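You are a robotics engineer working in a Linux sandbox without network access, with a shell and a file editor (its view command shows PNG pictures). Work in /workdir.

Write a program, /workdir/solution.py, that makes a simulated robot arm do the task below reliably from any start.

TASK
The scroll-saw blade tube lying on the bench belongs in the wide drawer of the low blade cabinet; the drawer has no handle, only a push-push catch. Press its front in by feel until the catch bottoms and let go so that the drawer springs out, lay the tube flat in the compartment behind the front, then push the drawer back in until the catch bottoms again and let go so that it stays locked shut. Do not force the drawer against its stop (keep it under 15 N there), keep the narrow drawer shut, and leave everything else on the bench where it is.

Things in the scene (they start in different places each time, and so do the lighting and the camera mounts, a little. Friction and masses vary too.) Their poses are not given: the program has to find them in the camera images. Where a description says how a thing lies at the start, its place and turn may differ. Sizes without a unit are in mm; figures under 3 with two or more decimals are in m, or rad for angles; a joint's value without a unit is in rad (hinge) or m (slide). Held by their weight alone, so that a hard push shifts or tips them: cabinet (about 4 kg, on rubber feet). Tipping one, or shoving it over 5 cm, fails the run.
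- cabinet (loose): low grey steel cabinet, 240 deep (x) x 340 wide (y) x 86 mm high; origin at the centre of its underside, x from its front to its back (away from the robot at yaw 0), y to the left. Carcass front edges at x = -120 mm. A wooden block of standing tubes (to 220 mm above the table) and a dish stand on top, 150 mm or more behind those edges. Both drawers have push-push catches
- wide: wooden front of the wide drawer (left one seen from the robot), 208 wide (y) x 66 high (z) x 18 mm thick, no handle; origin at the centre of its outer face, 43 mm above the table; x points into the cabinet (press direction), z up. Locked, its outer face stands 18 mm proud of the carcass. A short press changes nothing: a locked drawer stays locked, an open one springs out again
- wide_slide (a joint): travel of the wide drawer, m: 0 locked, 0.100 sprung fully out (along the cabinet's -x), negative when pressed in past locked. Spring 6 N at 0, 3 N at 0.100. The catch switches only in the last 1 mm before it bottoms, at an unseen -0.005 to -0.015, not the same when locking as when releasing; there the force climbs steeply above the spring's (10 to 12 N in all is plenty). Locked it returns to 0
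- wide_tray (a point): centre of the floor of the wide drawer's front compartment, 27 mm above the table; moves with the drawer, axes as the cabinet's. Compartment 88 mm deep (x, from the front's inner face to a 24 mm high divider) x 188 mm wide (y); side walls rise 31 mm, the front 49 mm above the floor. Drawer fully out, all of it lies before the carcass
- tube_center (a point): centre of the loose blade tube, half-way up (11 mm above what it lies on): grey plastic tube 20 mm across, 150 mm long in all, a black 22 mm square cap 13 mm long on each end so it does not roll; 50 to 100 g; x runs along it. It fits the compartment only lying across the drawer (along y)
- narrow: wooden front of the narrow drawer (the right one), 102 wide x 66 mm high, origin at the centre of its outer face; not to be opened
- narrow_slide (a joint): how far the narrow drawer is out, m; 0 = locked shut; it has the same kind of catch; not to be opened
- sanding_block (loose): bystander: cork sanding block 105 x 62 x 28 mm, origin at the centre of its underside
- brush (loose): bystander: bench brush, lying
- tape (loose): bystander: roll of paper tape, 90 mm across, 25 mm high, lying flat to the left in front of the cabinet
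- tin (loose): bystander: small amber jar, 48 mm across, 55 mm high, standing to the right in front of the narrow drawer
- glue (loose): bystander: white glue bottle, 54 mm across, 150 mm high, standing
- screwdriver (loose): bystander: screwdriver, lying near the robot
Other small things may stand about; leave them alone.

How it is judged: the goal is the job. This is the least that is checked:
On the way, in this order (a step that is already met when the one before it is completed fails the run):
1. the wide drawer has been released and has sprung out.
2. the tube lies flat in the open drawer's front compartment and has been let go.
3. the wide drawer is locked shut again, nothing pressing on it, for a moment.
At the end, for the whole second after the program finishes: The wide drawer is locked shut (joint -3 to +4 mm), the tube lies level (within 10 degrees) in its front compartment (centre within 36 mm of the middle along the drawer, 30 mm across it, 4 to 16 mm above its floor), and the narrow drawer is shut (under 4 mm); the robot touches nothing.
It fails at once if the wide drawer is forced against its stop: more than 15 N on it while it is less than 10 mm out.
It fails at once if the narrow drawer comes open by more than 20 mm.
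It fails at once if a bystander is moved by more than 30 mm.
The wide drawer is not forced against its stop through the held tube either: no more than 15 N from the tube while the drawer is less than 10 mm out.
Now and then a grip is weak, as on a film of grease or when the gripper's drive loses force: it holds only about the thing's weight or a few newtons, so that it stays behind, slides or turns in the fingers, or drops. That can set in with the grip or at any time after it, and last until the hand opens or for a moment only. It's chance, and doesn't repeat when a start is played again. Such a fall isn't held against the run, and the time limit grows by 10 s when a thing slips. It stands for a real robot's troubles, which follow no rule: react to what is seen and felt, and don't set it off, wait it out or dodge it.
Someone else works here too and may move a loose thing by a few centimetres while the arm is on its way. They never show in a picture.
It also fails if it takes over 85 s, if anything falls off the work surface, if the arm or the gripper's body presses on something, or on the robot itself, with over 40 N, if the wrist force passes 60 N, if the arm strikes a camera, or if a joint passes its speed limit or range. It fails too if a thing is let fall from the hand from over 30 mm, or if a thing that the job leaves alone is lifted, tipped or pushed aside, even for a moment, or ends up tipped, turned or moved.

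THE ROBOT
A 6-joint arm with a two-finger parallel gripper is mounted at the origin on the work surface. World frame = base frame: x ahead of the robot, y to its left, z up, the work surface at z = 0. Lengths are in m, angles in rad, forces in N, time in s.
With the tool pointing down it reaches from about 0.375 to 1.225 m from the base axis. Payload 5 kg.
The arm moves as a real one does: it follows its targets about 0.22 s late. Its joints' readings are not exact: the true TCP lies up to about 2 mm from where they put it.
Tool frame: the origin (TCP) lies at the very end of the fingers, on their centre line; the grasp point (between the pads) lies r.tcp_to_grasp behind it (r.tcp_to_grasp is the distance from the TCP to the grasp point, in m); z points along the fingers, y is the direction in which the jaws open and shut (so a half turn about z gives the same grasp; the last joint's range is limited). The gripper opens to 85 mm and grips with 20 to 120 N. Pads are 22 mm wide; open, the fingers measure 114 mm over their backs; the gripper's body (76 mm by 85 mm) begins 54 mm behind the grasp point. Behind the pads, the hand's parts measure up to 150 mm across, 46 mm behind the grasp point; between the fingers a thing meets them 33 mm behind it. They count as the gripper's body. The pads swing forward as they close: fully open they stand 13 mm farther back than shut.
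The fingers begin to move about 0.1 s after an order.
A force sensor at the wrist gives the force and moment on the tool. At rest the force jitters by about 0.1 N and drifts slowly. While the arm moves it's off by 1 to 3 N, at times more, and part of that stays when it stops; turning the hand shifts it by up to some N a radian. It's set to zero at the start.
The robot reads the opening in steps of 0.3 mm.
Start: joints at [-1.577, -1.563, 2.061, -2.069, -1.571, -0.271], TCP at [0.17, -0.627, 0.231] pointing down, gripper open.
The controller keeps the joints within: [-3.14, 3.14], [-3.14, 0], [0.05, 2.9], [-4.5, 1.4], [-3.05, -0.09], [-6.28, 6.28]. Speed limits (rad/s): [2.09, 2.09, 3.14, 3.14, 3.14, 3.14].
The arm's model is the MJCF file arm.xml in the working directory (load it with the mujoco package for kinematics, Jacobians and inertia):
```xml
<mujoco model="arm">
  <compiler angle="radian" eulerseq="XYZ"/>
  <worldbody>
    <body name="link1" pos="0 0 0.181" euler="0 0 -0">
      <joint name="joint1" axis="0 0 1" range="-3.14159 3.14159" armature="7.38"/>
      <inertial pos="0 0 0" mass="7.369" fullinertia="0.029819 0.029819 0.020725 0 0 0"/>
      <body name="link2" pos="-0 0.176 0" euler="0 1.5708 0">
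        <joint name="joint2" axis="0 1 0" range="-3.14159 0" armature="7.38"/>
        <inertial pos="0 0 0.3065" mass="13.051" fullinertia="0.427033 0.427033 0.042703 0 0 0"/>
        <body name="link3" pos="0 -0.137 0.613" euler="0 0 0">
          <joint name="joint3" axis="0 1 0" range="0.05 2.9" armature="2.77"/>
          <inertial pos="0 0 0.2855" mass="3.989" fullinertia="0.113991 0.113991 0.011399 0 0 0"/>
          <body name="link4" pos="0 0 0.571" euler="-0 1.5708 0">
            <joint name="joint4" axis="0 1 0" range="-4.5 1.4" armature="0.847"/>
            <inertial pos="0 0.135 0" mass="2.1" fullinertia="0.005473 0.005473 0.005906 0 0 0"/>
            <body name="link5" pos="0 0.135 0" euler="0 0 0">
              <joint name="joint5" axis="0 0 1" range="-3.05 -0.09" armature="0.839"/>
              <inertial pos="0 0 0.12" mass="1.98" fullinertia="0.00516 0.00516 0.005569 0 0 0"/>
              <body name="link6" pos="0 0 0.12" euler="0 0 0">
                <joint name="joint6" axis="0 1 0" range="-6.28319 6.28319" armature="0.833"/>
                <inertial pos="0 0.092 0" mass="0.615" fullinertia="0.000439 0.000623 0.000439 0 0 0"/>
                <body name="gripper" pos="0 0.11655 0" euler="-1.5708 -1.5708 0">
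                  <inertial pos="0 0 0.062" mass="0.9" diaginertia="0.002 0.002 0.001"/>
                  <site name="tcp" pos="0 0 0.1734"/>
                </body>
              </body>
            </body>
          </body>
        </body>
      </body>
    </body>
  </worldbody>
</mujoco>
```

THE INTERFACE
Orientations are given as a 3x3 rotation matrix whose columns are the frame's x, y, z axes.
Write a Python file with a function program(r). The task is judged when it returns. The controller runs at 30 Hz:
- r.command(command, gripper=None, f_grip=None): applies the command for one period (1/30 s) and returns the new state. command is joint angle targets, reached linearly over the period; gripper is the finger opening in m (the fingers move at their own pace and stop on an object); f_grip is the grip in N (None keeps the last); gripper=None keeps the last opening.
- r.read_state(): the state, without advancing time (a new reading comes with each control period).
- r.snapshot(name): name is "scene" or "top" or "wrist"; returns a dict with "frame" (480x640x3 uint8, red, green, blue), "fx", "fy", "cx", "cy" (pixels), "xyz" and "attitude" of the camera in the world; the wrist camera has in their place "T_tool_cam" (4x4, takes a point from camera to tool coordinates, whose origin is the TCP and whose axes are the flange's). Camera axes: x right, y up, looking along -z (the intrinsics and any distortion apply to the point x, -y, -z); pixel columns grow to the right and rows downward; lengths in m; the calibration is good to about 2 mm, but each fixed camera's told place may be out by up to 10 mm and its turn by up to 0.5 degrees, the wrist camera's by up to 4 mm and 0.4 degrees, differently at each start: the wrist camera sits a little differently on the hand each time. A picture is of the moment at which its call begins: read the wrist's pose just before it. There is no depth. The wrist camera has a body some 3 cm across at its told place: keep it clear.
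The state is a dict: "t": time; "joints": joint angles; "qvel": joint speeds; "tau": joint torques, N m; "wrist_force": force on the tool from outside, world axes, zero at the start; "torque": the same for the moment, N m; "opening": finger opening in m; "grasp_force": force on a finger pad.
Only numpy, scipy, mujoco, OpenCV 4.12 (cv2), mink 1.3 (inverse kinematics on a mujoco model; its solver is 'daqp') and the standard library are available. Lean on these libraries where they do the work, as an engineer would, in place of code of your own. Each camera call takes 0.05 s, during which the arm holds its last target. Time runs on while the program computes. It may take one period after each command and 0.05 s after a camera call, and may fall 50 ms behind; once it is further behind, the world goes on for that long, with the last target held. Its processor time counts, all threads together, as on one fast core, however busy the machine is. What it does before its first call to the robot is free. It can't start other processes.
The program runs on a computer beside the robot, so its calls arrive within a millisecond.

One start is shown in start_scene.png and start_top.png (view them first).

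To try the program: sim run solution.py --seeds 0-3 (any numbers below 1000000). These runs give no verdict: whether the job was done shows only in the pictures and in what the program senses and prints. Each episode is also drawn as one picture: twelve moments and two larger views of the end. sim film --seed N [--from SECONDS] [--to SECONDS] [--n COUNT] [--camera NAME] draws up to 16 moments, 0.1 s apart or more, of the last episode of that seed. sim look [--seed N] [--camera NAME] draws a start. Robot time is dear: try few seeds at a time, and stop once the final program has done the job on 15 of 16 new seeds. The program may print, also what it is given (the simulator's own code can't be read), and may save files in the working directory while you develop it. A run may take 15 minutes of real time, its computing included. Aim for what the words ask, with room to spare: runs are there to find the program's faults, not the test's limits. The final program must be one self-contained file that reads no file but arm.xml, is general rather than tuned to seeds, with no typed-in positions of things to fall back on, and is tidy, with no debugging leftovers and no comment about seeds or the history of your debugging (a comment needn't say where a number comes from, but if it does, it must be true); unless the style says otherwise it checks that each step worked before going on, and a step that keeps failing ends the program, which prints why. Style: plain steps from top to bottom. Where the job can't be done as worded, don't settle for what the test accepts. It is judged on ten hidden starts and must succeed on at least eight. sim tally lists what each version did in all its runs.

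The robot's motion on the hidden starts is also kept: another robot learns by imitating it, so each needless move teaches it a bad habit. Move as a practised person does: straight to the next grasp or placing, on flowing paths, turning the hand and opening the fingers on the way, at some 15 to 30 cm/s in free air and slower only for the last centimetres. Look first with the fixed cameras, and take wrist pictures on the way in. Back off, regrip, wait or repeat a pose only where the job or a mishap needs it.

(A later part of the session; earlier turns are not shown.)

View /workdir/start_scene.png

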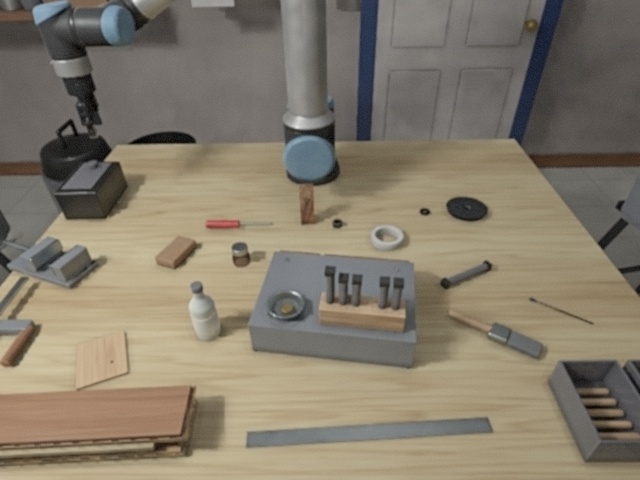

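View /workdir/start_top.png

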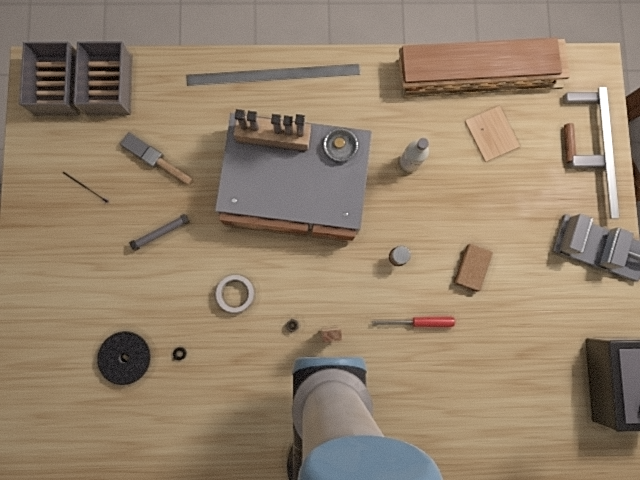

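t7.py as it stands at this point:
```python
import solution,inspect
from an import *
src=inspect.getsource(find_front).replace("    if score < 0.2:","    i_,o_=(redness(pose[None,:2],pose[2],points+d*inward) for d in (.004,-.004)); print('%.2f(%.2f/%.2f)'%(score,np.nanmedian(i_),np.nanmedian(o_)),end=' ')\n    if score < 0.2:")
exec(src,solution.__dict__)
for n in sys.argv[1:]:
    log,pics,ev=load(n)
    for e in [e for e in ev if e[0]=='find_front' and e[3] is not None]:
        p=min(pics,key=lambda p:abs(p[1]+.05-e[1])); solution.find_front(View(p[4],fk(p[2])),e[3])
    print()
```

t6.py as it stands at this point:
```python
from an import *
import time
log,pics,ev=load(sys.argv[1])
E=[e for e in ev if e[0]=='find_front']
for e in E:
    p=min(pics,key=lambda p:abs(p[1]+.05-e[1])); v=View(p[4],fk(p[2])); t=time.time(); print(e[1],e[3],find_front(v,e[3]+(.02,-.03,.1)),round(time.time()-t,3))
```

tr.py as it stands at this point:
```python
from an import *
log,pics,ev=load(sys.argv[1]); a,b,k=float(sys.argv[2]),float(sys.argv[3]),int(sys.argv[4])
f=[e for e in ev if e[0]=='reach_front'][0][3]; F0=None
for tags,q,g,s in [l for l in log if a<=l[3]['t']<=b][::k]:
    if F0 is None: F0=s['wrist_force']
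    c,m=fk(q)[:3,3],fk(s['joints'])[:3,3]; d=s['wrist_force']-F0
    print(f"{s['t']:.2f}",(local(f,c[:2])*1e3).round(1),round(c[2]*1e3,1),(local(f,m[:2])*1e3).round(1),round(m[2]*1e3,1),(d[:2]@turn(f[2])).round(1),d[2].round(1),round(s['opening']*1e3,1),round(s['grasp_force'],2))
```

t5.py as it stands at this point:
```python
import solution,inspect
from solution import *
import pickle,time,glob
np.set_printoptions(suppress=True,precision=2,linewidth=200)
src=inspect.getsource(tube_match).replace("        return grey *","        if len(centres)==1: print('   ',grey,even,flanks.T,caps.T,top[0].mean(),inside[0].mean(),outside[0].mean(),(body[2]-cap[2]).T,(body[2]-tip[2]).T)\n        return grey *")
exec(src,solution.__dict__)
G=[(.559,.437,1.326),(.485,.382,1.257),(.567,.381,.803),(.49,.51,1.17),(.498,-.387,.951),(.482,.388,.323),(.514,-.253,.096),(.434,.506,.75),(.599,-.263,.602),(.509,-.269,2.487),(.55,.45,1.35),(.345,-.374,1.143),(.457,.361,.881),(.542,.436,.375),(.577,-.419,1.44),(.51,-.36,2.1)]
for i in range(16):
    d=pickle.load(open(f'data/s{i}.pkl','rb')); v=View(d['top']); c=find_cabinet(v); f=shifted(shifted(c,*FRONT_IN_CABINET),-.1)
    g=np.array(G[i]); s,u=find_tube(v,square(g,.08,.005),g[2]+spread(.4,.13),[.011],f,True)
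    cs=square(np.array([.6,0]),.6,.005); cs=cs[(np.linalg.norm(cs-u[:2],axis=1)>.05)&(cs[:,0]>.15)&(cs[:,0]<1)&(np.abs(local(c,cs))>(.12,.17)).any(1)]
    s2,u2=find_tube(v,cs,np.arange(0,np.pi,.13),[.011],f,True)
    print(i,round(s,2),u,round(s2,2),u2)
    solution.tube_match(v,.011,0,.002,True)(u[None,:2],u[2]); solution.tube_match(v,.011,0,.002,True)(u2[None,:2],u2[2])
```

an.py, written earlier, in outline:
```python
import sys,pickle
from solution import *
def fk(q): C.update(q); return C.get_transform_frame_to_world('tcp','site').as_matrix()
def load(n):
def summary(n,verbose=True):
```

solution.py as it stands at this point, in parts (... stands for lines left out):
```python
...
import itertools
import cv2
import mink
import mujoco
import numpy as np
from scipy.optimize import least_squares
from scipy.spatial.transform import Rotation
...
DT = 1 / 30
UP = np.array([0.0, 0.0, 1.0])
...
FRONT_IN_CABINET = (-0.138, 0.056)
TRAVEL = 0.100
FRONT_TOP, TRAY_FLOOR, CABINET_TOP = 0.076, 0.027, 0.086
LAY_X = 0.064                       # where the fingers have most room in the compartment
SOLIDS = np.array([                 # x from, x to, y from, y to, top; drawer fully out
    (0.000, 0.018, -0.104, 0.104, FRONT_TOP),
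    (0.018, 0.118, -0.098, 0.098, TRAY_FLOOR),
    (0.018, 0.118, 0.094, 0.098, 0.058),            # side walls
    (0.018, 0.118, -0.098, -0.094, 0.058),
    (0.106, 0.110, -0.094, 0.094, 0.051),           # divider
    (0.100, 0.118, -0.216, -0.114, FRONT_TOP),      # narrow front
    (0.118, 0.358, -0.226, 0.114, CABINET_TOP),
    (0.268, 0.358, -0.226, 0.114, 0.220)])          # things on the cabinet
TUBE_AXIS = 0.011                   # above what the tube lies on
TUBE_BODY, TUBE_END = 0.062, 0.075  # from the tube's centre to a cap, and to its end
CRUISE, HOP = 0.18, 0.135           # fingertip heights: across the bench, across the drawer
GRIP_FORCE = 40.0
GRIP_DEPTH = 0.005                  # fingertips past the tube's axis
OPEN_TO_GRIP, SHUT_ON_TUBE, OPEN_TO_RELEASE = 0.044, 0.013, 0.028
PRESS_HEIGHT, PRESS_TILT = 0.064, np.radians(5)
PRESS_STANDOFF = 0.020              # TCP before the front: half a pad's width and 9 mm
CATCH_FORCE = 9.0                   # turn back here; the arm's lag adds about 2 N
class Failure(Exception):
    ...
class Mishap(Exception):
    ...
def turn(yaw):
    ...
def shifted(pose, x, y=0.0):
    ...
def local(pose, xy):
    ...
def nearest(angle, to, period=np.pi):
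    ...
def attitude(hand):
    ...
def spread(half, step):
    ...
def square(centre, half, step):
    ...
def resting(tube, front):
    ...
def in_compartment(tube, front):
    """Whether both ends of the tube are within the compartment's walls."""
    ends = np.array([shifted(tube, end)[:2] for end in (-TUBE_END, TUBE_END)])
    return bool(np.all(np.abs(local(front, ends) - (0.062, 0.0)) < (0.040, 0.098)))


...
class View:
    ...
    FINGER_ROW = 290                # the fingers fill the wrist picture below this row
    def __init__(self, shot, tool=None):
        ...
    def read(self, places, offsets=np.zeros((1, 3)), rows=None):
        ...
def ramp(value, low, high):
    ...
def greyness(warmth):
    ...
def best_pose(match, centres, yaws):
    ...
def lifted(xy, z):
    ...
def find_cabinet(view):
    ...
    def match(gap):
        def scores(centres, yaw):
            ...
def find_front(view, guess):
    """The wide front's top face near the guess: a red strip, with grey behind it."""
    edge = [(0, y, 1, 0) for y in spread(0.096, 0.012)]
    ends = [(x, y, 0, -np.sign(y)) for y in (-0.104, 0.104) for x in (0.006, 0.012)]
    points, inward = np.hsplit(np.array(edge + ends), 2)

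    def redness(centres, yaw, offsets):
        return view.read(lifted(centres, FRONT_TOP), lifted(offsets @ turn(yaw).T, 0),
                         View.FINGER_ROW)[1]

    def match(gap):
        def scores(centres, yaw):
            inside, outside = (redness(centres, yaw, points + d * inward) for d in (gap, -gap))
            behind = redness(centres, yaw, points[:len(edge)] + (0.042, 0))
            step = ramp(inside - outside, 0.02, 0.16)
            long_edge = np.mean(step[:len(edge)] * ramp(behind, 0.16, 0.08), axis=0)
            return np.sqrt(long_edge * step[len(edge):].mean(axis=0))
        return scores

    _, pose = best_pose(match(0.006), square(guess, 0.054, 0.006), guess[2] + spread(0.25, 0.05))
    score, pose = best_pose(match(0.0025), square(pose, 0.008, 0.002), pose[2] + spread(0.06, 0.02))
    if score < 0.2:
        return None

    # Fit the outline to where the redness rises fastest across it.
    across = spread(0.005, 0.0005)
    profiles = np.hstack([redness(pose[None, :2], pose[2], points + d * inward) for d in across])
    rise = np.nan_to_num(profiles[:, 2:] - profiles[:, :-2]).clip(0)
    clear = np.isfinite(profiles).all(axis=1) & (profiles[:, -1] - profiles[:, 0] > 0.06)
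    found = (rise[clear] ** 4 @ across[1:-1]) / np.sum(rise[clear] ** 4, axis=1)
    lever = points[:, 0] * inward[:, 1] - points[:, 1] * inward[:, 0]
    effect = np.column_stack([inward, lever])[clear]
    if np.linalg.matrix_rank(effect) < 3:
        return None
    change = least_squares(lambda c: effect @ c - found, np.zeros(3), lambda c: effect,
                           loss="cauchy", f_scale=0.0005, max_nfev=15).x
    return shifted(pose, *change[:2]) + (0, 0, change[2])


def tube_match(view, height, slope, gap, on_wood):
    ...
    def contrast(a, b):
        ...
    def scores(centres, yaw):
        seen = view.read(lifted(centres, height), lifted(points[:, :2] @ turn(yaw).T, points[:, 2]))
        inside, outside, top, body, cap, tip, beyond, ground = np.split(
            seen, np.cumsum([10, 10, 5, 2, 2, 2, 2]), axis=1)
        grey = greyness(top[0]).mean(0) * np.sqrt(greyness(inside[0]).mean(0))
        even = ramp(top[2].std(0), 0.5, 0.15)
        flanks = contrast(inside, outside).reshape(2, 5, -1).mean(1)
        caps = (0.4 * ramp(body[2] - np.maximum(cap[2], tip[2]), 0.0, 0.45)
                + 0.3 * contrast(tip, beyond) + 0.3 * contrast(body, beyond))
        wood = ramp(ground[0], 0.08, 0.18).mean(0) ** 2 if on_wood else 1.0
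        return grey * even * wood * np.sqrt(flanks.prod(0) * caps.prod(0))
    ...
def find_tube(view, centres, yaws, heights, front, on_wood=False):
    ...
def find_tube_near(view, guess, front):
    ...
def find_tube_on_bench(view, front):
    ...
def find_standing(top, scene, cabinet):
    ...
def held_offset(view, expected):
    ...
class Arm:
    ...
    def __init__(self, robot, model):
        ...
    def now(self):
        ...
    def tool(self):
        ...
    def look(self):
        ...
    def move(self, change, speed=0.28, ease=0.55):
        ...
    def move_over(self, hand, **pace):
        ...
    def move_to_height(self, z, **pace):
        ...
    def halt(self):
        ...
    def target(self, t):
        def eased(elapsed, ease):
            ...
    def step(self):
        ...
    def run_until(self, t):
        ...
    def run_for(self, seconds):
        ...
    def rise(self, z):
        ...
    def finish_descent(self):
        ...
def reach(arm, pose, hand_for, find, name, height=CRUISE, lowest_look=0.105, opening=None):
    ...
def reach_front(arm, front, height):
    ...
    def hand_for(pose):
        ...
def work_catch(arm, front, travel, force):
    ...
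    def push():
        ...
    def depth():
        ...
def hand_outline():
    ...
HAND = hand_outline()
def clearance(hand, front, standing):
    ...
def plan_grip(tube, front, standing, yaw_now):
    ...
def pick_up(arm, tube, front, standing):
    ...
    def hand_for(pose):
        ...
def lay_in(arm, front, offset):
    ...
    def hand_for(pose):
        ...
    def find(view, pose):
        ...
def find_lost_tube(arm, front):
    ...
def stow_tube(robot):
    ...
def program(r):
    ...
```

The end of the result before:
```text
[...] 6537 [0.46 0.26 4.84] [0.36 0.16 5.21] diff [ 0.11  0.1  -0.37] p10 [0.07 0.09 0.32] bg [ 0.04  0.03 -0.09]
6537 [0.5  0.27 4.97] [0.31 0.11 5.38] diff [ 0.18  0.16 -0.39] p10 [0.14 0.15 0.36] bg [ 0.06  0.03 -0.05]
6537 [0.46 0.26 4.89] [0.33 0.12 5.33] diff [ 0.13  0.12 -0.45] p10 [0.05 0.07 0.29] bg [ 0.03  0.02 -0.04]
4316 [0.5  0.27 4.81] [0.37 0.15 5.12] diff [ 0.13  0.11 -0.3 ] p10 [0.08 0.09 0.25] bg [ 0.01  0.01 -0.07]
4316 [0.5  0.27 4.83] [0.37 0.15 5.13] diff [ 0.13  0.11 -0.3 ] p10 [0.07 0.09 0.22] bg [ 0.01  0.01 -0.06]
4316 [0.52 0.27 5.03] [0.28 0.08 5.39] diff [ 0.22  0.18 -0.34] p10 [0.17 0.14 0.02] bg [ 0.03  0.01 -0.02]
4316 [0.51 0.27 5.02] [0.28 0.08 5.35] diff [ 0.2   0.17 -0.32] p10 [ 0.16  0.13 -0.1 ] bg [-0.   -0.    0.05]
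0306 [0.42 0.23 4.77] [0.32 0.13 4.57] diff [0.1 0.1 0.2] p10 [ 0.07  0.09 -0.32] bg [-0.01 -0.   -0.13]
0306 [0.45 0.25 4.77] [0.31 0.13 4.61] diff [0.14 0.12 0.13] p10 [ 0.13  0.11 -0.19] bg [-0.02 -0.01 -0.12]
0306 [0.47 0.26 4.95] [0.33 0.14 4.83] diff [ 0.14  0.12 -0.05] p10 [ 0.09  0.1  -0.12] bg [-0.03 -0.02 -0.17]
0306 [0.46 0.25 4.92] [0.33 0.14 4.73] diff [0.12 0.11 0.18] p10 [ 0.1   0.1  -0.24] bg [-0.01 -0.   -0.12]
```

```bash
cd /workdir; python - <<'E'
s=open('solution.py').read()
def rep(a,b):
    global s
    assert s.count(a)==1,(s.count(a),a); s=s.replace(a,b)
rep("ramp(inside - outside, 0.02, 0.16)","ramp(inside - outside, 0.015, 0.10)")
rep("profiles[:, 0] > 0.06)","profiles[:, 0] > 0.035)")
rep("< (0.040, 0.098)","< (0.037, 0.098)")
open('solution.py','w').write(s)
E
python t7.py old/run_*6938.pkl old/run_*8140.pkl old/run_*4415.pkl; python t6.py old/run_*6938.pkl
cat > inj.py <<'E'
def _inject(s,g,f):
    m=s.mem
    if 'lay_in' in s.tags and 't0' not in m: m['t0']=s.last['t']; m['n']=0
    if 't0' in m and _T<=s.last['t']-m['t0'] and m['n']<_N: m['n']+=1; return .022,f
    return g,f
E
cat > inj2.py <<'E'
_wc=work_catch; _seen=set()
def work_catch(arm,front,travel,force):
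    first=travel not in _seen; _seen.add(travel)
    return _wc(arm,front,travel,5.0 if first else force)
_fc=find_cabinet
def find_cabinet(v): return _fc(v)+(.03,-.03,.12)
_pu=pick_up
def pick_up(arm,tube,front,st): return _pu(arm,tube+(-.035,.03,.35),front,st)
_li=lay_in
def lay_in(arm,front,o): return _li(arm,front+(-.025,.03,-.1),o)
E
(cat solution.py wrap.py inj.py; echo "_T=0.0;_N=12") > dev.py; sim run dev.py --seeds 7
(cat solution.py wrap.py inj.py; echo "_T=2.95;_N=2") > dev.py; sim run dev.py --seeds 1
cat solution.py wrap.py inj2.py > dev.py; sim run dev.py --seeds 8;  python an.py v $(ls -tr data/run_*) | grep -v held
```

```text
0.42(0.26/0.19) 0.41(0.26/0.19) 0.52(0.26/0.19) 0.56(0.26/0.18) 0.51(0.24/0.16) 0.47(0.25/0.15) 0.47(0.26/0.16) 0.75(0.26/0.16) 0.81(0.26/0.16) 0.45(0.26/0.19) 
0.73(0.23/0.14) 0.77(0.23/0.13) 0.71(0.23/0.13) 0.77(0.25/0.13) 0.48(0.26/0.15) 0.56(0.26/0.14) 0.56(0.26/0.14) 0.91(0.26/0.14) 0.94(0.25/0.14) 0.71(0.25/0.14) 
0.83(0.26/0.13) 0.79(0.26/0.13) 0.73(0.26/0.12) 0.72(0.26/0.11) 0.43(0.25/0.08) 0.51(0.25/0.09) 0.49(0.24/0.11) 0.74(0.24/0.13) 0.96(0.27/0.12) 0.74(0.26/0.12) 
3.1167 [ 0.4976  0.0342 -0.0149] [ 0.4984  0.0343 -0.0222] 0.01
3.3667 [ 0.4982  0.0341 -0.0268] [ 0.4981  0.0341 -0.0226] 0.009
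3.6167 [ 0.4988  0.034  -0.0255] [ 0.4989  0.034  -0.0267] 0.01
3.8667 [ 0.4985  0.034  -0.0317] [ 0.4986  0.0339 -0.0327] 0.008
14.1667 [ 0.3997  0.0381 -0.0306] [ 0.3996  0.0381 -0.0342] 0.009
14.4167 [ 0.3997  0.0383 -0.0346] [ 0.3997  0.0383 -0.0346] 0.009
14.6667 [ 0.3999  0.0383 -0.0307] [ 0.4     0.0383 -0.03  ] 0.009
17.8833 [ 0.3989  0.0374 -0.0276] [ 0.3988  0.0374 -0.0268] 0.008
18.1333 [ 0.3987  0.0375 -0.0303] [ 0.3987  0.0375 -0.0305] 0.008
24.35 [ 0.4986  0.0341 -0.0249] [ 0.4988  0.0342 -0.0284] 0.009
seed 7: ran (29.08 s, 0.07 s of it while the program computed)
  peaks (forces smoothed over 0.04 s; joint_speed as a share of its limit): {'wrist_N': 10.42, 'joint_speed': 0.5}
  printed:
    the tube slipped out of the fingers
    done: the tube is in the drawer and the drawer is locked
    data/run_9491816551.pkl
seed 7 drawn, picture: /workdir/pics/film_30_7.png
1 run
seed 1: ran (26.81 s, 0.17 s of it while the program computed)
  peaks (forces smoothed over 0.04 s; joint_speed as a share of its limit): {'wrist_N': 10.41, 'joint_speed': 0.47}
  printed:
    the tube slipped out of the fingers
    done: the tube is in the drawer and the drawer is locked
    data/run_5304997789.pkl
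seed 1 drawn, picture: /workdir/pics/film_31_1.png
1 run
seed 8: ran (39.71 s, 0.07 s of it while the program computed)
  peaks (forces smoothed over 0.04 s; joint_speed as a share of its limit): {'wrist_N': 11.59, 'joint_speed': 0.48}; upsets: ['tube was moved 16 mm at 14.5 s']
  printed:
    the drawer stayed locked
    the tube slipped out of the fingers
    the drawer did not stay locked
    done: the tube is in the drawer and the drawer is locked
    data/run_9046975526.pkl
seed 8 drawn, picture: /workdir/pics/film_32_8.png
1 run
data/run_9491816551.pkl
     find_cabinet 0.00-0.00 [ 0.6427  0.0975 -0.0779]
     find_tube 0.00-0.00 (np.float32(0.7926767), array([0.4329, 0.5069, 0.7459]))
     find_front 3.58-3.58 [ 0.5126  0.1693 -0.0771]
     find_front 3.83-3.83 [ 0.5127  0.1692 -0.0746]
     find_front 4.08-4.08 [ 0.5127  0.1689 -0.0753]
     find_front 4.33-4.33 [ 0.5129  0.169  -0.0769]
     reach_front 0.10-4.97 [ 0.5129  0.169  -0.0769]
  catch 5.0-8.0 -> False padpeak 10.9 at 7.3 wrist there [-10.3   0.8   2.1] max|F| 10.7
     find_tube 9.65-9.65 (np.float32(0.85117066), array([0.4352, 0.5115, 0.7436]))
     find_tube 9.90-9.90 (np.float32(0.8290807), array([0.4352, 0.5108, 0.7438]))
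     find_tube 10.15-10.15 (np.float32(0.85194874), array([0.4354, 0.5106, 0.7437]))
     find_tube 10.40-10.40 (np.float32(0.8632162), array([0.4355, 0.5104, 0.7437]))
  pick_up 8.0-11.6 0.0 maxdF [1.9 2.2 8.5] zmin 0.0063
  lay_in 11.6-12.0 EXC maxdF [2.4 2.2 6.5] zmin 0.0063
     find_tube 13.28-13.28 (np.float32(0.8147062), array([0.4354, 0.5112, 0.7427]))
     find_lost_tube 12.00-13.28 [0.4354 0.5112 0.7427]
     find_tube 13.67-13.67 (np.float32(0.8142161), array([0.4353, 0.5113, 0.7421]))
     find_tube 13.92-13.92 (np.float32(0.8252999), array([0.4353, 0.5113, 0.7424]))
     find_tube 14.17-14.17 (np.float32(0.821235), array([0.4353, 0.5112, 0.7416]))
     find_tube 14.42-14.42 (np.float32(0.81885374), array([0.4352, 0.511 , 0.742 ]))
  pick_up 13.3-15.8 0.0 maxdF [3.  2.6 8.4] zmin 0.0063
     find_front 17.97-17.97 [ 0.4129  0.1764 -0.0708]
     find_front 18.22-18.22 [ 0.4126  0.1762 -0.0757]
     find_front 18.47-18.47 [ 0.4128  0.1762 -0.0728]
  lay_in 15.8-20.1 [ 0.4128  0.1762 -0.0728] maxdF [ 2.   0.7 11. ] zmin 0.0331
     find_front 21.98-21.98 [ 0.4132  0.1776 -0.0777]
     find_front 22.23-22.23 [ 0.4134  0.1777 -0.0765]
     reach_front 20.10-23.00 [ 0.4134  0.1777 -0.0765]
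     find_tube 23.00-23.00 (np.float32(0.9145578), array([0.4782, 0.1743, 1.5082]))
     find_front 27.78-27.78 [ 0.5132  0.1694 -0.0761]
  catch 23.0-27.8 -> True padpeak 10.2 at 26.3 wrist there [-10.1   0.6   0.9] max|F| 10.5
data/run_5304997789.pkl
     find_cabinet 0.00-0.00 [0.7227 0.0542 0.1301]
     find_tube 0.00-0.00 (np.float32(0.8096788), array([0.559 , 0.437 , 1.3222]))
     find_front 3.42-3.42 [0.5871 0.0823 0.1327]
     find_front 3.67-3.67 [0.5869 0.0822 0.1365]
     find_front 3.92-3.92 [0.5869 0.082  0.1364]
     find_front 4.17-4.17 [0.5868 0.082  0.1345]
     reach_front 0.10-4.83 [0.5868 0.082  0.1345]
  catch 4.8-8.9 -> False padpeak 10.8 at 8.2 wrist there [-9.9 -0.8  2. ] max|F| 10.2
     find_tube 10.65-10.65 (np.float32(0.67469025), array([0.563, 0.424, 1.329]))
     find_tube 10.90-10.90 (np.float32(0.6878602), array([0.5634, 0.4233, 1.3301]))
     find_tube 11.15-11.15 (np.float32(0.7195547), array([0.5634, 0.4226, 1.3295]))
     find_tube 11.40-11.40 (np.float32(0.77315265), array([0.5634, 0.4225, 1.3334]))
  pick_up 8.9-12.6 0.0 maxdF [2.4 2.  7.9] zmin 0.0063
     find_front 14.78-14.78 [0.487  0.0646 0.1409]
     find_front 15.03-15.03 [0.4867 0.0641 0.139 ]
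     find_front 15.28-15.28 [0.4866 0.064  0.1392]
  lay_in 12.6-15.8 EXC maxdF [1.5 2.3 3. ] zmin 0.0680
     find_tube 17.03-17.03 (np.float32(0.88116586), array([0.5493, 0.0737, 1.7267]))
     find_lost_tube 15.78-17.03 [0.5493 0.0737 1.7267]
     find_front 18.46-18.46 [0.4871 0.0682 0.1377]
     find_front 18.71-18.71 [0.4875 0.0685 0.1377]
     find_front 18.96-18.96 [0.4874 0.0686 0.1373]
     reach_front 17.03-19.69 [0.4874 0.0686 0.1373]
     find_tube 19.69-19.69 (np.float32(0.8760782), array([0.5501, 0.0789, 1.727 ]))
     find_front 25.51-25.51 [0.5866 0.082  0.138 ]
  catch 19.7-25.5 -> True padpeak 10.3 at 24.1 wrist there [-9.7 -0.8  1.6] max|F| 10.0
data/run_9046975526.pkl
     find_cabinet 0.00-0.00 [0.7016 0.0941 0.0813]
     find_tube 0.00-0.00 (np.float32(0.7344536), array([ 0.5993, -0.2647,  0.6063]))
     find_front 3.45-3.45 [0.5588 0.1461 0.0843]
     find_front 3.70-3.70 [0.5587 0.1457 0.0846]
     find_front 3.95-3.95 [0.5583 0.1454 0.0838]
     find_front 4.20-4.20 [0.558  0.1454 0.0855]
     reach_front 0.10-4.83 [0.558  0.1454 0.0855]
     find_front 7.32-7.32 [0.5579 0.1455 0.085 ]
  catch 4.8-7.3 -> True padpeak 6.4 at 5.9 wrist there [-5.7 -0.7  5.1] max|F| 7.9
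     find_front 8.30-8.30 [0.5583 0.1454 0.0844]
     find_front 8.55-8.55 [0.558  0.1455 0.0823]
     reach_front 7.32-9.28 [0.558  0.1455 0.0823]
  catch 9.3-12.6 -> False padpeak 11.8 at 11.8 wrist there [-10.9  -1.3   3.2] max|F| 11.5
     find_tube 14.40-14.40 (np.float32(0.8568156), array([ 0.5993, -0.2602,  0.6081]))
     find_tube 14.65-14.65 (np.float32(0.79299057), array([ 0.6082, -0.2461,  0.5992]))
     find_tube 14.90-14.90 (np.float32(0.7705589), array([ 0.6081, -0.2458,  0.6006]))
     find_tube 15.15-15.15 (np.float32(0.7118228), array([ 0.6078, -0.2449,  0.601 ]))
  pick_up 12.6-16.3 0.0 maxdF [2.6 1.8 9.7] zmin 0.0063
  lay_in 16.3-16.8 EXC maxdF [2.8 1.7 8.6] zmin 0.0063
     find_tube 18.00-18.00 (np.float32(0.7167354), array([ 0.6078, -0.2447,  0.5873]))
     find_lost_tube 16.75-18.00 [ 0.6078 -0.2447  0.5873]
     find_tube 18.96-18.96 (np.float32(0.7571693), array([ 0.6075, -0.245 ,  0.5932]))
     find_tube 19.21-19.21 (np.float32(0.75948447), array([ 0.608 , -0.2452,  0.5889]))
     find_tube 19.46-19.46 (np.float32(0.756047), array([ 0.6079, -0.2455,  0.5874]))
     find_tube 19.71-19.71 (np.float32(0.70542157), array([ 0.6074, -0.245 ,  0.5904]))
  pick_up 18.0-21.0 0.0 maxdF [2.2 2.8 8.1] zmin 0.0063
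     find_front 23.52-23.52 [0.459  0.1363 0.0882]
     find_front 23.77-23.77 [0.4598 0.1359 0.0924]
     find_front 24.02-24.02 [0.4593 0.1354 0.0886]
  lay_in 21.0-25.6 [0.4593 0.1354 0.0886] maxdF [1.6 1.1 9.8] zmin 0.0333
     find_front 27.51-27.51 [0.4583 0.1368 0.0745]
     find_front 27.76-27.76 [0.4585 0.137  0.0793]
     reach_front 25.62-28.52 [0.4585 0.137  0.0793]
     find_tube 28.52-28.52 (np.float32(0.9583854), array([0.523 , 0.1427, 1.6594]))
  catch 28.5-31.5 -> False padpeak 8.5 at 29.9 wrist there [-8.7  1.6  0.6] max|F| 8.9
     find_front 32.44-32.44 [0.4583 0.137  0.0797]
     find_front 32.69-32.69 [0.4585 0.137  0.0809]
     reach_front 31.49-33.46 [0.4585 0.137  0.0809]
     find_front 38.41-38.41 [0.558  0.1456 0.0856]
  catch 33.5-38.4 -> True padpeak 11.0 at 37.0 wrist there [-10.8  -1.1   2.5] max|F| 11.4
```

```bash
cd /workdir; python tr.py data/run_9046975526.pkl 15.8 17.0 1; sim film --seed 8 --from 15.7 --to 17.2 --n 8 --camera wrist
```

```text
15.82 [  16.3 -393.2] 6.0 [  16.2 -393.3] 11.8 [0. 0.] 0.0 44.1 0.0
15.85 [  16.3 -393.2] 6.0 [  16.2 -393.2] 10.5 [ 0.5 -0.6] -0.2 44.1 0.0
15.88 [  16.3 -393.2] 6.0 [  16.2 -393.2] 9.4 [ 0.6 -0.1] 0.0 44.1 0.0
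15.92 [  16.3 -393.2] 6.0 [  16.2 -393.2] 8.6 [0.5 0.3] 0.1 44.1 0.0
15.95 [  16.3 -393.2] 6.0 [  16.3 -393.2] 8.0 [0.5 0.3] -0.1 44.1 0.0
15.98 [  16.3 -393.2] 6.0 [  16.3 -393.2] 7.5 [0.2 0.2] -0.7 44.1 0.0
16.02 [  16.3 -393.2] 6.0 [  16.3 -393.2] 7.1 [0.5 0.4] -0.5 44.1 0.0
16.05 [  16.3 -393.2] 6.0 [  16.3 -393.2] 6.8 [0.2 0.5] -0.5 40.6 0.0
16.08 [  16.3 -393.2] 6.0 [  16.3 -393.2] 6.6 [ 0.3 -0. ] -0.7 35.8 0.0
16.12 [  16.3 -393.2] 6.0 [  16.3 -393.2] 6.5 [-0.1  0.2] -0.5 30.8 0.0
16.15 [  16.3 -393.2] 6.0 [  16.3 -393.2] 6.4 [0.1 0.2] -0.5 25.8 0.0
16.18 [  16.3 -393.2] 6.0 [  16.3 -393.2] 6.3 [0.1 0.3] -0.3 20.7 0.01
16.22 [  16.3 -393.2] 6.0 [  16.4 -393.3] 6.4 [-1.   0.7] 5.9 18.4 39.21
16.25 [  16.3 -393.2] 6.0 [  16.5 -393.3] 6.4 [-1.8  1.1] 6.9 18.4 39.21
16.28 [  16.3 -393.2] 6.0 [  16.5 -393.3] 6.4 [-2.3  1.5] 7.8 18.4 39.29
16.32 [  16.3 -393.2] 6.0 [  16.5 -393.3] 6.4 [-2.2  1.4] 8.1 18.4 39.33
16.35 [  16.3 -393.2] 6.0 [  16.5 -393.4] 6.4 [-2.2  1.4] 8.0 18.4 39.32
16.38 [  16.3 -393.2] 6.3 [  16.5 -393.4] 6.4 [ 0.3 -0.4] 0.3 18.4 39.52
16.42 [  16.3 -393.2] 7.1 [  16.5 -393.3] 6.3 [ 0.3 -0.2] 2.7 18.4 39.9
16.45 [  16.3 -393.2] 8.5 [  16.5 -393.3] 6.3 [ 0.1 -0.1] -0.6 18.6 33.21
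16.48 [  16.3 -393.2] 10.7 [  16.4 -393.2] 6.3 [-0.2  0.5] -1.2 19.5 11.22
16.52 [  16.3 -393.2] 13.7 [  16.3 -393.1] 6.6 [-0.2  0.2] -1.0 19.5 5.91
16.55 [  16.3 -393.2] 17.6 [  16.2 -393.1] 7.1 [-0.   0.2] -1.2 19.5 5.84
16.58 [  16.3 -393.2] 22.5 [  16.2 -393.1] 8.1 [-0.3 -0.2] -1.2 19.5 5.74
16.62 [  16.3 -393.2] 28.2 [  16.2 -393.1] 9.5 [0.1 0.9] -1.3 19.5 5.51
16.65 [  16.3 -393.2] 34.8 [  16.1 -393. ] 11.5 [0.2 0.2] -2.0 19.5 4.71
16.68 [  16.3 -393.2] 42.1 [  16.1 -393.1] 14.2 [-0.1  0.1] -0.5 19.5 0.5
16.72 [  16.3 -393.2] 49.9 [  16.2 -393.1] 17.5 [-0.1  1.2] 0.4 16.6 1.35
16.75 [  16.3 -393.2] 58.1 [  16.2 -393.1] 21.6 [0.2 0.5] -0.4 13.3 0.0
16.78 [  16.3 -393.2] 58.1 [  16.2 -393.1] 26.3 [-0.   1.1] 0.1 13.0 0.0
16.82 [  16.3 -393.2] 58.4 [  16.3 -393.2] 31.6 [0.1 0.3] 0.9 13.0 0.0
16.85 [  16.3 -393.2] 59.2 [  16.5 -393.3] 36.7 [-0.1  0.3] 0.3 13.0 0.0
16.88 [  16.3 -393.2] 60.6 [  16.6 -393.4] 41.3 [0.8 1.2] 0.6 16.6 0.0
16.92 [  16.3 -393.2] 62.7 [  16.7 -393.5] 45.2 [-0.2  0.7] 1.1 21.3 0.0
16.95 [  16.3 -393.2] 65.8 [  16.7 -393.5] 48.5 [0.4 0.9] 0.8 26.3 0.0
16.98 [  16.3 -393.2] 69.7 [  16.6 -393.4] 51.5 [-0.   0.3] 0.5 27.8 0.0
picture: /workdir/pics/part_0_8.png
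```

```bash
cd /workdir; mv data/run_* old; sed -i 's/wood = ramp(ground\[0\], 0.08, 0.18).mean(0) \*\* 2 if on_wood else 1.0/wood = ramp(ramp(ground[0], 0.08, 0.18).mean(0), 0.35, 0.9) if on_wood else 1.0/' solution.py; python t5.py | grep -v '^  '
cat > t9.py <<'E'
from an import *
import glob
for n in sorted(glob.glob('old/run_*')):
    log,pics,ev=load(n); f=[e for e in ev if e[0]=='lay_in' and not isinstance(e[3],str)][0][3]
    out=[]
    for p in pics:
        if p[0]=='wrist' and ('pick_up' in p[3] or 'find_lost_tube' in p[3] or 'lay_in' in p[3]):
            T=fk(p[2]); v=View(p[4],T); c=square(T[:2,3],.18,.005)
            e=[e for e in ev if e[0]=='find_tube' and -.02<e[2]-p[1]<.4]
            if e and e[0][3][1] is not None: c=c[np.linalg.norm(c-e[0][3][1][:2],axis=1)>.09]
            if 'lay_in' in p[3]: continue
            out.append(find_tube(v,c,np.arange(0,np.pi,.13),[.011,.038,.065,.097],f)[0])
    print(n,np.round(np.array(out,float),2))
E
python t9.py; sed -n 255,560p solution.py
```

```text
0 0.81 [0.56 0.44 1.32] 0.24 [0.87 0.57 1.49]
1 0.77 [0.48 0.38 1.25] 0.23 [0.89 0.56 1.5 ]
2 0.68 [0.57 0.38 0.79] 0.32 [0.89 0.56 1.69]
3 0.48 [0.48 0.48 1.25] 0.26 [ 0.75 -0.04  1.47]
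4 0.74 [ 0.5  -0.39  0.95] 0.26 [ 0.82 -0.08  1.53]
5 0.65 [0.48 0.39 0.32] 0.22 [0.81 0.05 1.45]
6 0.64 [ 0.51 -0.25  0.09] 0.2 [0.87 0.56 1.49]
7 0.8 [0.43 0.51 0.75] 0.18 [0.94 0.28 1.45]
8 0.74 [ 0.6  -0.26  0.61] 0.2 [1.   0.49 2.96]
9 0.58 [ 0.51 -0.27  2.5 ] 0.25 [0.81 0.05 1.7 ]
10 0.58 [0.54 0.4  1.38] 0.25 [ 0.87 -0.11  1.46]
11 0.76 [ 0.34 -0.37  1.15] 0.21 [ 0.79 -0.19  1.44]
12 0.75 [0.46 0.36 0.88] 0.19 [0.93 0.51 0.13]
13 0.44 [0.54 0.44 0.38] 0.18 [ 0.89 -0.12  1.53]
14 0.81 [ 0.58 -0.42  1.42] 0.24 [0.93 0.51 0.15]
15 0.43 [ 0.51 -0.42  2.09] 0.19 [0.77 0.   1.44]
old/run_1270528107.pkl [0.37 0.28 0.31 0.3 ]
old/run_2108907167.pkl [0.36 0.34 0.33 0.32 0.41 0.3  0.29 0.29]
old/run_2911847972.pkl [0.3  0.34 0.31]
old/run_3187998140.pkl [0.25 0.21 0.26]
old/run_3811154415.pkl [0.21 0.17 0.36 0.34 0.22]
    return scores


def find_tube(view, centres, yaws, heights, front, on_wood=False):
    """The best tube with its centre at one of the heights: (score, pose)."""
    found = [(0.0, None)]
    for height in heights:
        grey = np.vstack([part[greyness(view.read(lifted(part, height))[0, 0]) > 0.5]
                          for part in np.array_split(centres, 4)])
        if len(grey) == 0:
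            continue
        _, pose = best_pose(tube_match(view, height, 0, 0.005, on_wood), grey, yaws)
        for half, step, gap in ((0.010, 0.002, 0.0035), (0.003, 0.001, 0.002)):
            score, pose = best_pose(tube_match(view, *resting(pose, front), gap, on_wood),
                                    square(pose, half, step), pose[2] + spread(half, step) * 12)
        found.append((score, pose))
    return max(found, key=lambda f: f[0])


def find_tube_near(view, guess, front):
    score, pose = find_tube(view, square(guess, 0.064, 0.004), guess[2] + spread(0.6, 0.1),
                            [resting(guess, front)[0]], front)
    return pose if score > 0.3 else None


def find_tube_on_bench(view, front):
    centres = square(np.zeros(2), 1.0, 0.005)
    in_reach = (np.abs(np.hypot(*centres.T) - 0.66) < 0.32) & (centres[:, 0] > 0.15)
    on_cabinet = (np.abs(local(front, centres) - (0.238, -0.056)) < (0.12, 0.17)).all(1)
    score, pose = find_tube(view, centres[in_reach & ~on_cabinet], np.arange(0, np.pi, 0.13),
                            [TUBE_AXIS], front, on_wood=True)
    return pose if score > 0.25 else None


def find_standing(top, scene, cabinet):
    """(x, y, height) of small, stout, grey or white things such as the jar and the glue bottle.
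    They are found from above; the view from the side tells which are tall."""
    cell, xs, ys = 0.004, 0.6 + spread(0.36, 0.004), spread(0.6, 0.004)
    cells = np.stack(np.meshgrid(xs, ys), -1).reshape(-1, 2)
    warmth = top.read(lifted(np.outer(xs, (1, 0)), 0.055), np.outer(ys, (0, 1, 0)))[0]
    on_cabinet = (np.abs(local(cabinet, cells)) < (0.135, 0.18)).all(1).reshape(warmth.shape)
    grey = ((greyness(warmth) > 0.3) & ~on_cabinet).astype(np.uint8)
    stout = cv2.morphologyEx(grey, cv2.MORPH_OPEN,
                             cv2.getStructuringElement(cv2.MORPH_ELLIPSE, (7, 7)))
    _, _, stats, centres = cv2.connectedComponentsWithStats(stout)
    standing = []
    for centre in centres[stats[:, cv2.CC_STAT_AREA] * cell ** 2 < 0.007] * cell + (xs[0], ys[0]):
        column = lifted(np.tile(centre, (6, 1)), np.linspace(0.05, 0.10, 6))
        side_view = greyness(scene.read(column, np.outer(spread(0.02, 0.01), (0, 1, 0)))[0])
        standing.append((*centre, 0.150 if side_view.min(axis=1).max() > 0.4 else 0.055))
    return standing


def held_offset(view, expected):
    """How far the held tube's centre is along the tool's x, from where its visible cap begins."""
    x = np.arange(0.018, 0.125, 0.001)
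    spine = np.column_stack([x, 0 * x, 0 * x - GRIP_DEPTH - 0.010])
    light = view.read(spine @ view.tool[:3, :3].T + view.tool[:3, 3])[2, 0]
    darkening = np.nan_to_num(light[:-4] - light[4:])
    offsets = x[2:-2] - TUBE_BODY
    if np.abs(darkening[np.abs(offsets - expected) < 0.009]).max(initial=0) > 0.15:
        return expected
    steps = offsets[darkening > 0.3]
    return steps[0] + 0.002 if len(steps) else expected


# ---------------------------------------------------------------- moving

class Arm:
    """Streams the hand along the sum of overlapping smooth moves."""

    def __init__(self, robot, model):
        self.robot = robot
        self.commanded, self.measured = mink.Configuration(model), mink.Configuration(model)
        self.task = mink.FrameTask("tcp", "site", position_cost=1.0, orientation_cost=0.3)
        self.state = robot.read_state()
        self.commanded.update(self.state["joints"])
        tool = self.tool()
        self.goal = np.array([*tool[:3, 3], np.arctan2(tool[1, 0], tool[0, 0]), 0.0, 0.0])
        self.moves = []
        self.opening = None
        self.holding = False
        self.last_felt = 0.0

    @property
    def now(self):
        return self.state["t"]

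    def tool(self):
        self.measured.update(self.state["joints"])
        return self.measured.get_transform_frame_to_world("tcp", "site").as_matrix()

    def look(self):
        self.state = self.robot.read_state()
        view = View(self.robot.snapshot("wrist"), self.tool())
        self.state = self.robot.read_state()
        return view

    def move(self, change, speed=0.28, ease=0.55):
        """Add a move that eases in and out, and return the time at which it ends."""
        size = max(np.linalg.norm(change[:3]), 0.18 * np.abs(change[3:]).max())
        run = max(size / speed, min(ease, 0.2 + 2 * np.sqrt(size)))
        ease = min(ease, run)
        self.moves.append((self.now, run, ease, change))
        self.goal = self.goal + change
        return self.now + run + ease

    def move_over(self, hand, **pace):
        """Move to the hand pose, leaving the height as it is."""
        return self.move((hand - self.goal) * (1, 1, 0, 1, 1, 1), **pace)

    def move_to_height(self, z, **pace):
        return self.move(np.array([0, 0, z - self.goal[2], 0, 0, 0]), **pace)

    def halt(self):
        """Drop the moves under way, and go no lower than the hand is now."""
        self.goal, self.moves = self.target(self.now), []
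        self.goal[2] = max(self.goal[2], self.tool()[2, 3])

    def target(self, t):
        def eased(elapsed, ease):
            u = np.clip(elapsed / ease, 0, 1)
            return ease * (u ** 3 - u ** 4 / 2) + max(elapsed - ease, 0)

        hand = self.goal.copy()
        for start, run, ease, change in self.moves:
            hand -= change * (1 - (eased(t - start, ease) - eased(t - start - run, ease)) / run)
        return hand

    def step(self):
        hand = self.target(self.now + DT)
        self.moves = [m for m in self.moves if sum(m[:3]) > self.now + DT]
        self.task.set_target(mink.SE3.from_rotation_and_translation(
            mink.SO3.from_matrix(attitude(hand)), hand[:3]))
        for _ in range(3):
            velocity = mink.solve_ik(self.commanded, [self.task], 1.0, "daqp", damping=1e-8)
            self.commanded.integrate_inplace(velocity, 1.0)
        self.state = self.robot.command(self.commanded.q, self.opening, GRIP_FORCE)
        if self.state["grasp_force"] > 0.05:
            self.last_felt = self.now
        elif self.holding and (self.state["opening"] < SHUT_ON_TUBE + 0.003
                               or self.now - self.last_felt > 0.3):
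            self.holding, self.opening = False, OPEN_TO_RELEASE
            raise Mishap("the tube slipped out of the fingers")

    def run_until(self, t):
        while self.now < t:
            self.step()

    def run_for(self, seconds):
        self.run_until(self.now + seconds)

    def rise(self, z):
        """Start up towards a height and return once the hand is free to move sideways."""
        if self.goal[2] < z:
            self.move_to_height(z, speed=0.25, ease=0.45)
        while self.target(self.now)[2] < min(z - 0.01, 0.085):
            self.step()

    def finish_descent(self):
        """Run the moves to their end. If the hand meets something, back up and return False."""
        free = self.state["wrist_force"][2]
        while self.moves:
            self.step()
            if self.state["wrist_force"][2] - free > 9.0:
                self.halt()
                self.goal[2] += 0.002
                return False
        return True


def reach(arm, pose, hand_for, find, name, height=CRUISE, lowest_look=0.105, opening=None):
    """Arc over to a thing and down to it, steering by wrist pictures. Returns its pose and the
    last picture. If it is lost from sight or has moved at the last moment, pause above it."""
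    for attempt in range(4):
        arm.rise(height)
        if opening is not None:
            arm.opening = opening
        arrival = arm.move_over(hand_for(pose))
        arm.run_until(arrival - 0.35)
        arm.move_to_height(hand_for(pose)[2], speed=0.17, ease=0.6)
        arm.run_until(arrival - 0.2)
        in_time, sightings = True, []
        while in_time and (len(sightings) < 2 or arm.target(arm.now + 0.05)[2] > lowest_look):
            view = arm.look()
            seen = find(view, pose)
            sightings.append(seen is not None)
            if seen is not None:
                pose = seen
                change = hand_for(pose) - arm.goal
                corrected = arm.move(change, speed=0.15, ease=0.3)
                in_time = (np.linalg.norm(change * (1, 1, 0, 0.08, 0.08, 0.08)) < 0.008
                           or arm.target(corrected)[2] > lowest_look - 0.02)
            arm.run_for(0.18)
        if in_time and any(sightings[-2:]):
            if arm.finish_descent():
                return pose, view
        else:
            arm.halt()
            if attempt > 0 and not any(sightings):
                raise Mishap(f"{name} is not where it was")
    raise Mishap(f"could not get down to {name}")


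# ---------------------------------------------------------------- the drawer

def reach_front(arm, front, height):
    """Bring the shut fingers down just before the drawer front."""
    def hand_for(pose):
        x, y, yaw = shifted(pose, -PRESS_STANDOFF)
        return np.array([x, y, PRESS_HEIGHT, nearest(yaw, arm.goal[3], 2 * np.pi), PRESS_TILT, 0])

    return reach(arm, front, hand_for, find_front, "the drawer front", height, opening=0.0)


def work_catch(arm, front, travel, force):
    """Push the drawer in by its travel, on by feel until the catch bottoms, and let go.
    Returns whether it is locked afterwards."""
    inward = np.array([*turn(front[2])[:, 0], 0.0])
    start, tare = arm.goal[:3] @ inward, arm.state["wrist_force"]
    locked_at, speed = None, 0.0

    def push():
        """The pads share the push and read it without drift; the wrist sensor backs them up."""
        return max(2 * arm.state["grasp_force"], (tare - arm.state["wrist_force"]) @ inward - 2.0)

    def depth():
        return arm.tool()[:3, 3] @ inward

    while locked_at is None or push() < (force if depth() > locked_at else 12.5):
        commanded = arm.goal[:3] @ inward
        if commanded - start > travel + 0.045:
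            raise Failure("the drawer's stop was not felt where it should be")
        if locked_at is None and push() > 1.2:
            locked_at = depth() + travel
        if locked_at is None:
            speed = 0.03 if travel else 0.013
            tare = 0.85 * tare + 0.15 * arm.state["wrist_force"]
        else:
            braking = np.sqrt(2 * 0.25 * max(locked_at + 0.0005 - commanded - speed * DT, 0))
            speed = max(0.005, min(0.11, speed + 0.3 * DT, braking))
            # Give way along the face, so that friction there adds nothing to the push.
            drag = arm.state["wrist_force"] - tare + UP
            arm.goal[:3] += 0.0003 * DT * np.clip(drag - (drag @ inward) * inward, -6, 6)
        arm.goal[:3] += speed * DT * inward
        arm.step()

    # Cancel the lag at once, then withdraw: a released drawer follows the fingers out.
    arm.goal[:3] += (depth() - arm.goal[:3] @ inward) * inward
    arm.move(np.array([*(-0.045 * inward), 0, 0, 0]), ease=0.5)
    followed, rise_at = False, arm.now + 0.45
    while arm.target(arm.now)[2] < 0.085:
        if arm.now > rise_at and arm.goal[2] < HOP:
            arm.move_to_height(HOP, speed=0.25, ease=0.45)
        arm.step()
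        followed |= depth() < locked_at - 0.004 and 2 * arm.state["grasp_force"] > 1.0
    if followed:
        return False
    arm.run_for(0.6)
    shut = shifted(front, travel)
    seen = find_front(arm.look(), shut)
    return seen is not None and abs(local(shut, seen[:2])[0]) < 0.008


# ---------------------------------------------------------------- the tube

def hand_outline():
    """Points on the fingers, their links, the body and the camera, in the tool frame."""
    half = OPEN_TO_GRIP / 2
    slices = [(0.000, 0.011, half + 0.008), (0.020, 0.011, half + 0.014),   # back, half x, half y
              (0.037, 0.013, half + 0.015), (0.050, 0.019, half + 0.033),
              (0.062, 0.019, 0.058), (0.075, 0.019, 0.061), (0.098, 0.019, 0.068),
              (0.073, 0.038, 0.043), (0.110, 0.038, 0.043), (0.150, 0.045, 0.045)]
    points = [(i * x, j * y, -back) for back, x, y in slices for i in (-1, 0, 1) for j in (-1, 1)]
    points += [(x, y, -0.125) for x in (0.06, 0.095) for y in (-0.018, 0.018)]
    return np.array(points)


HAND = hand_outline()


def clearance(hand, front, standing):
    """Least distance from the hand to the cabinet, the open drawer and the standing things."""
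    points = hand[:3] + HAND @ attitude(hand).T
    x, y, z = *local(front, points[:, :2]).T[:, :, None], points[:, 2:]
    x0, x1, y0, y1, top = np.delete(SOLIDS, 1, axis=0).T
    gaps = [np.max([x0 - x, x - x1, y0 - y, y - y1, z - top], axis=0).min()]
    for *centre, height in standing:
        sideways = np.linalg.norm(points[:, :2] - centre, axis=1) - 0.040
        gaps.append(np.maximum(sideways, points[:, 2] - height).min())
    return min(gaps)


def plan_grip(tube, front, standing, yaw_now):
    """The plainest grip that has room: (hand pose, tube centre along the tool's x)."""
    height, slope = resting(tube, front)
    yaw = nearest(tube[2], yaw_now)
    other = nearest(yaw + np.pi, front[2], 2 * np.pi)
    options = []
    offsets = sorted(spread(0.042, 0.014), key=abs)
    for yaw, offset, lean in itertools.product((yaw, other), offsets, (0, -0.17, 0.17)):
        hand = np.array([*tube[:2], height, yaw, np.arctan(slope) * np.cos(yaw - tube[2]), lean])
        hand[:3] += attitude(hand) @ (-offset, 0, GRIP_DEPTH - 0.008 * abs(lean))
        cost = (max(0.010 - clearance(hand, front, standing), 0) + 0.12 * abs(offset)
                + 0.015 * abs(lean) + 0.002 * abs(yaw - yaw_now))
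        options.append((cost, hand, offset))
Traceback (most recent call last):
  File "/workdir/t9.py", line 4, in <module>
    log,pics,ev=load(n); f=[e for e in ev if e[0]=='lay_in' and not isinstance(e[3],str)][0][3]
                           ~~~~~~~~~~~~~~~~~~~~~~~~~~~~~~~~~~~~~~~~~~~~~~~~~~~~~~~~~~~~~~^^^
IndexError: list index out of range
```

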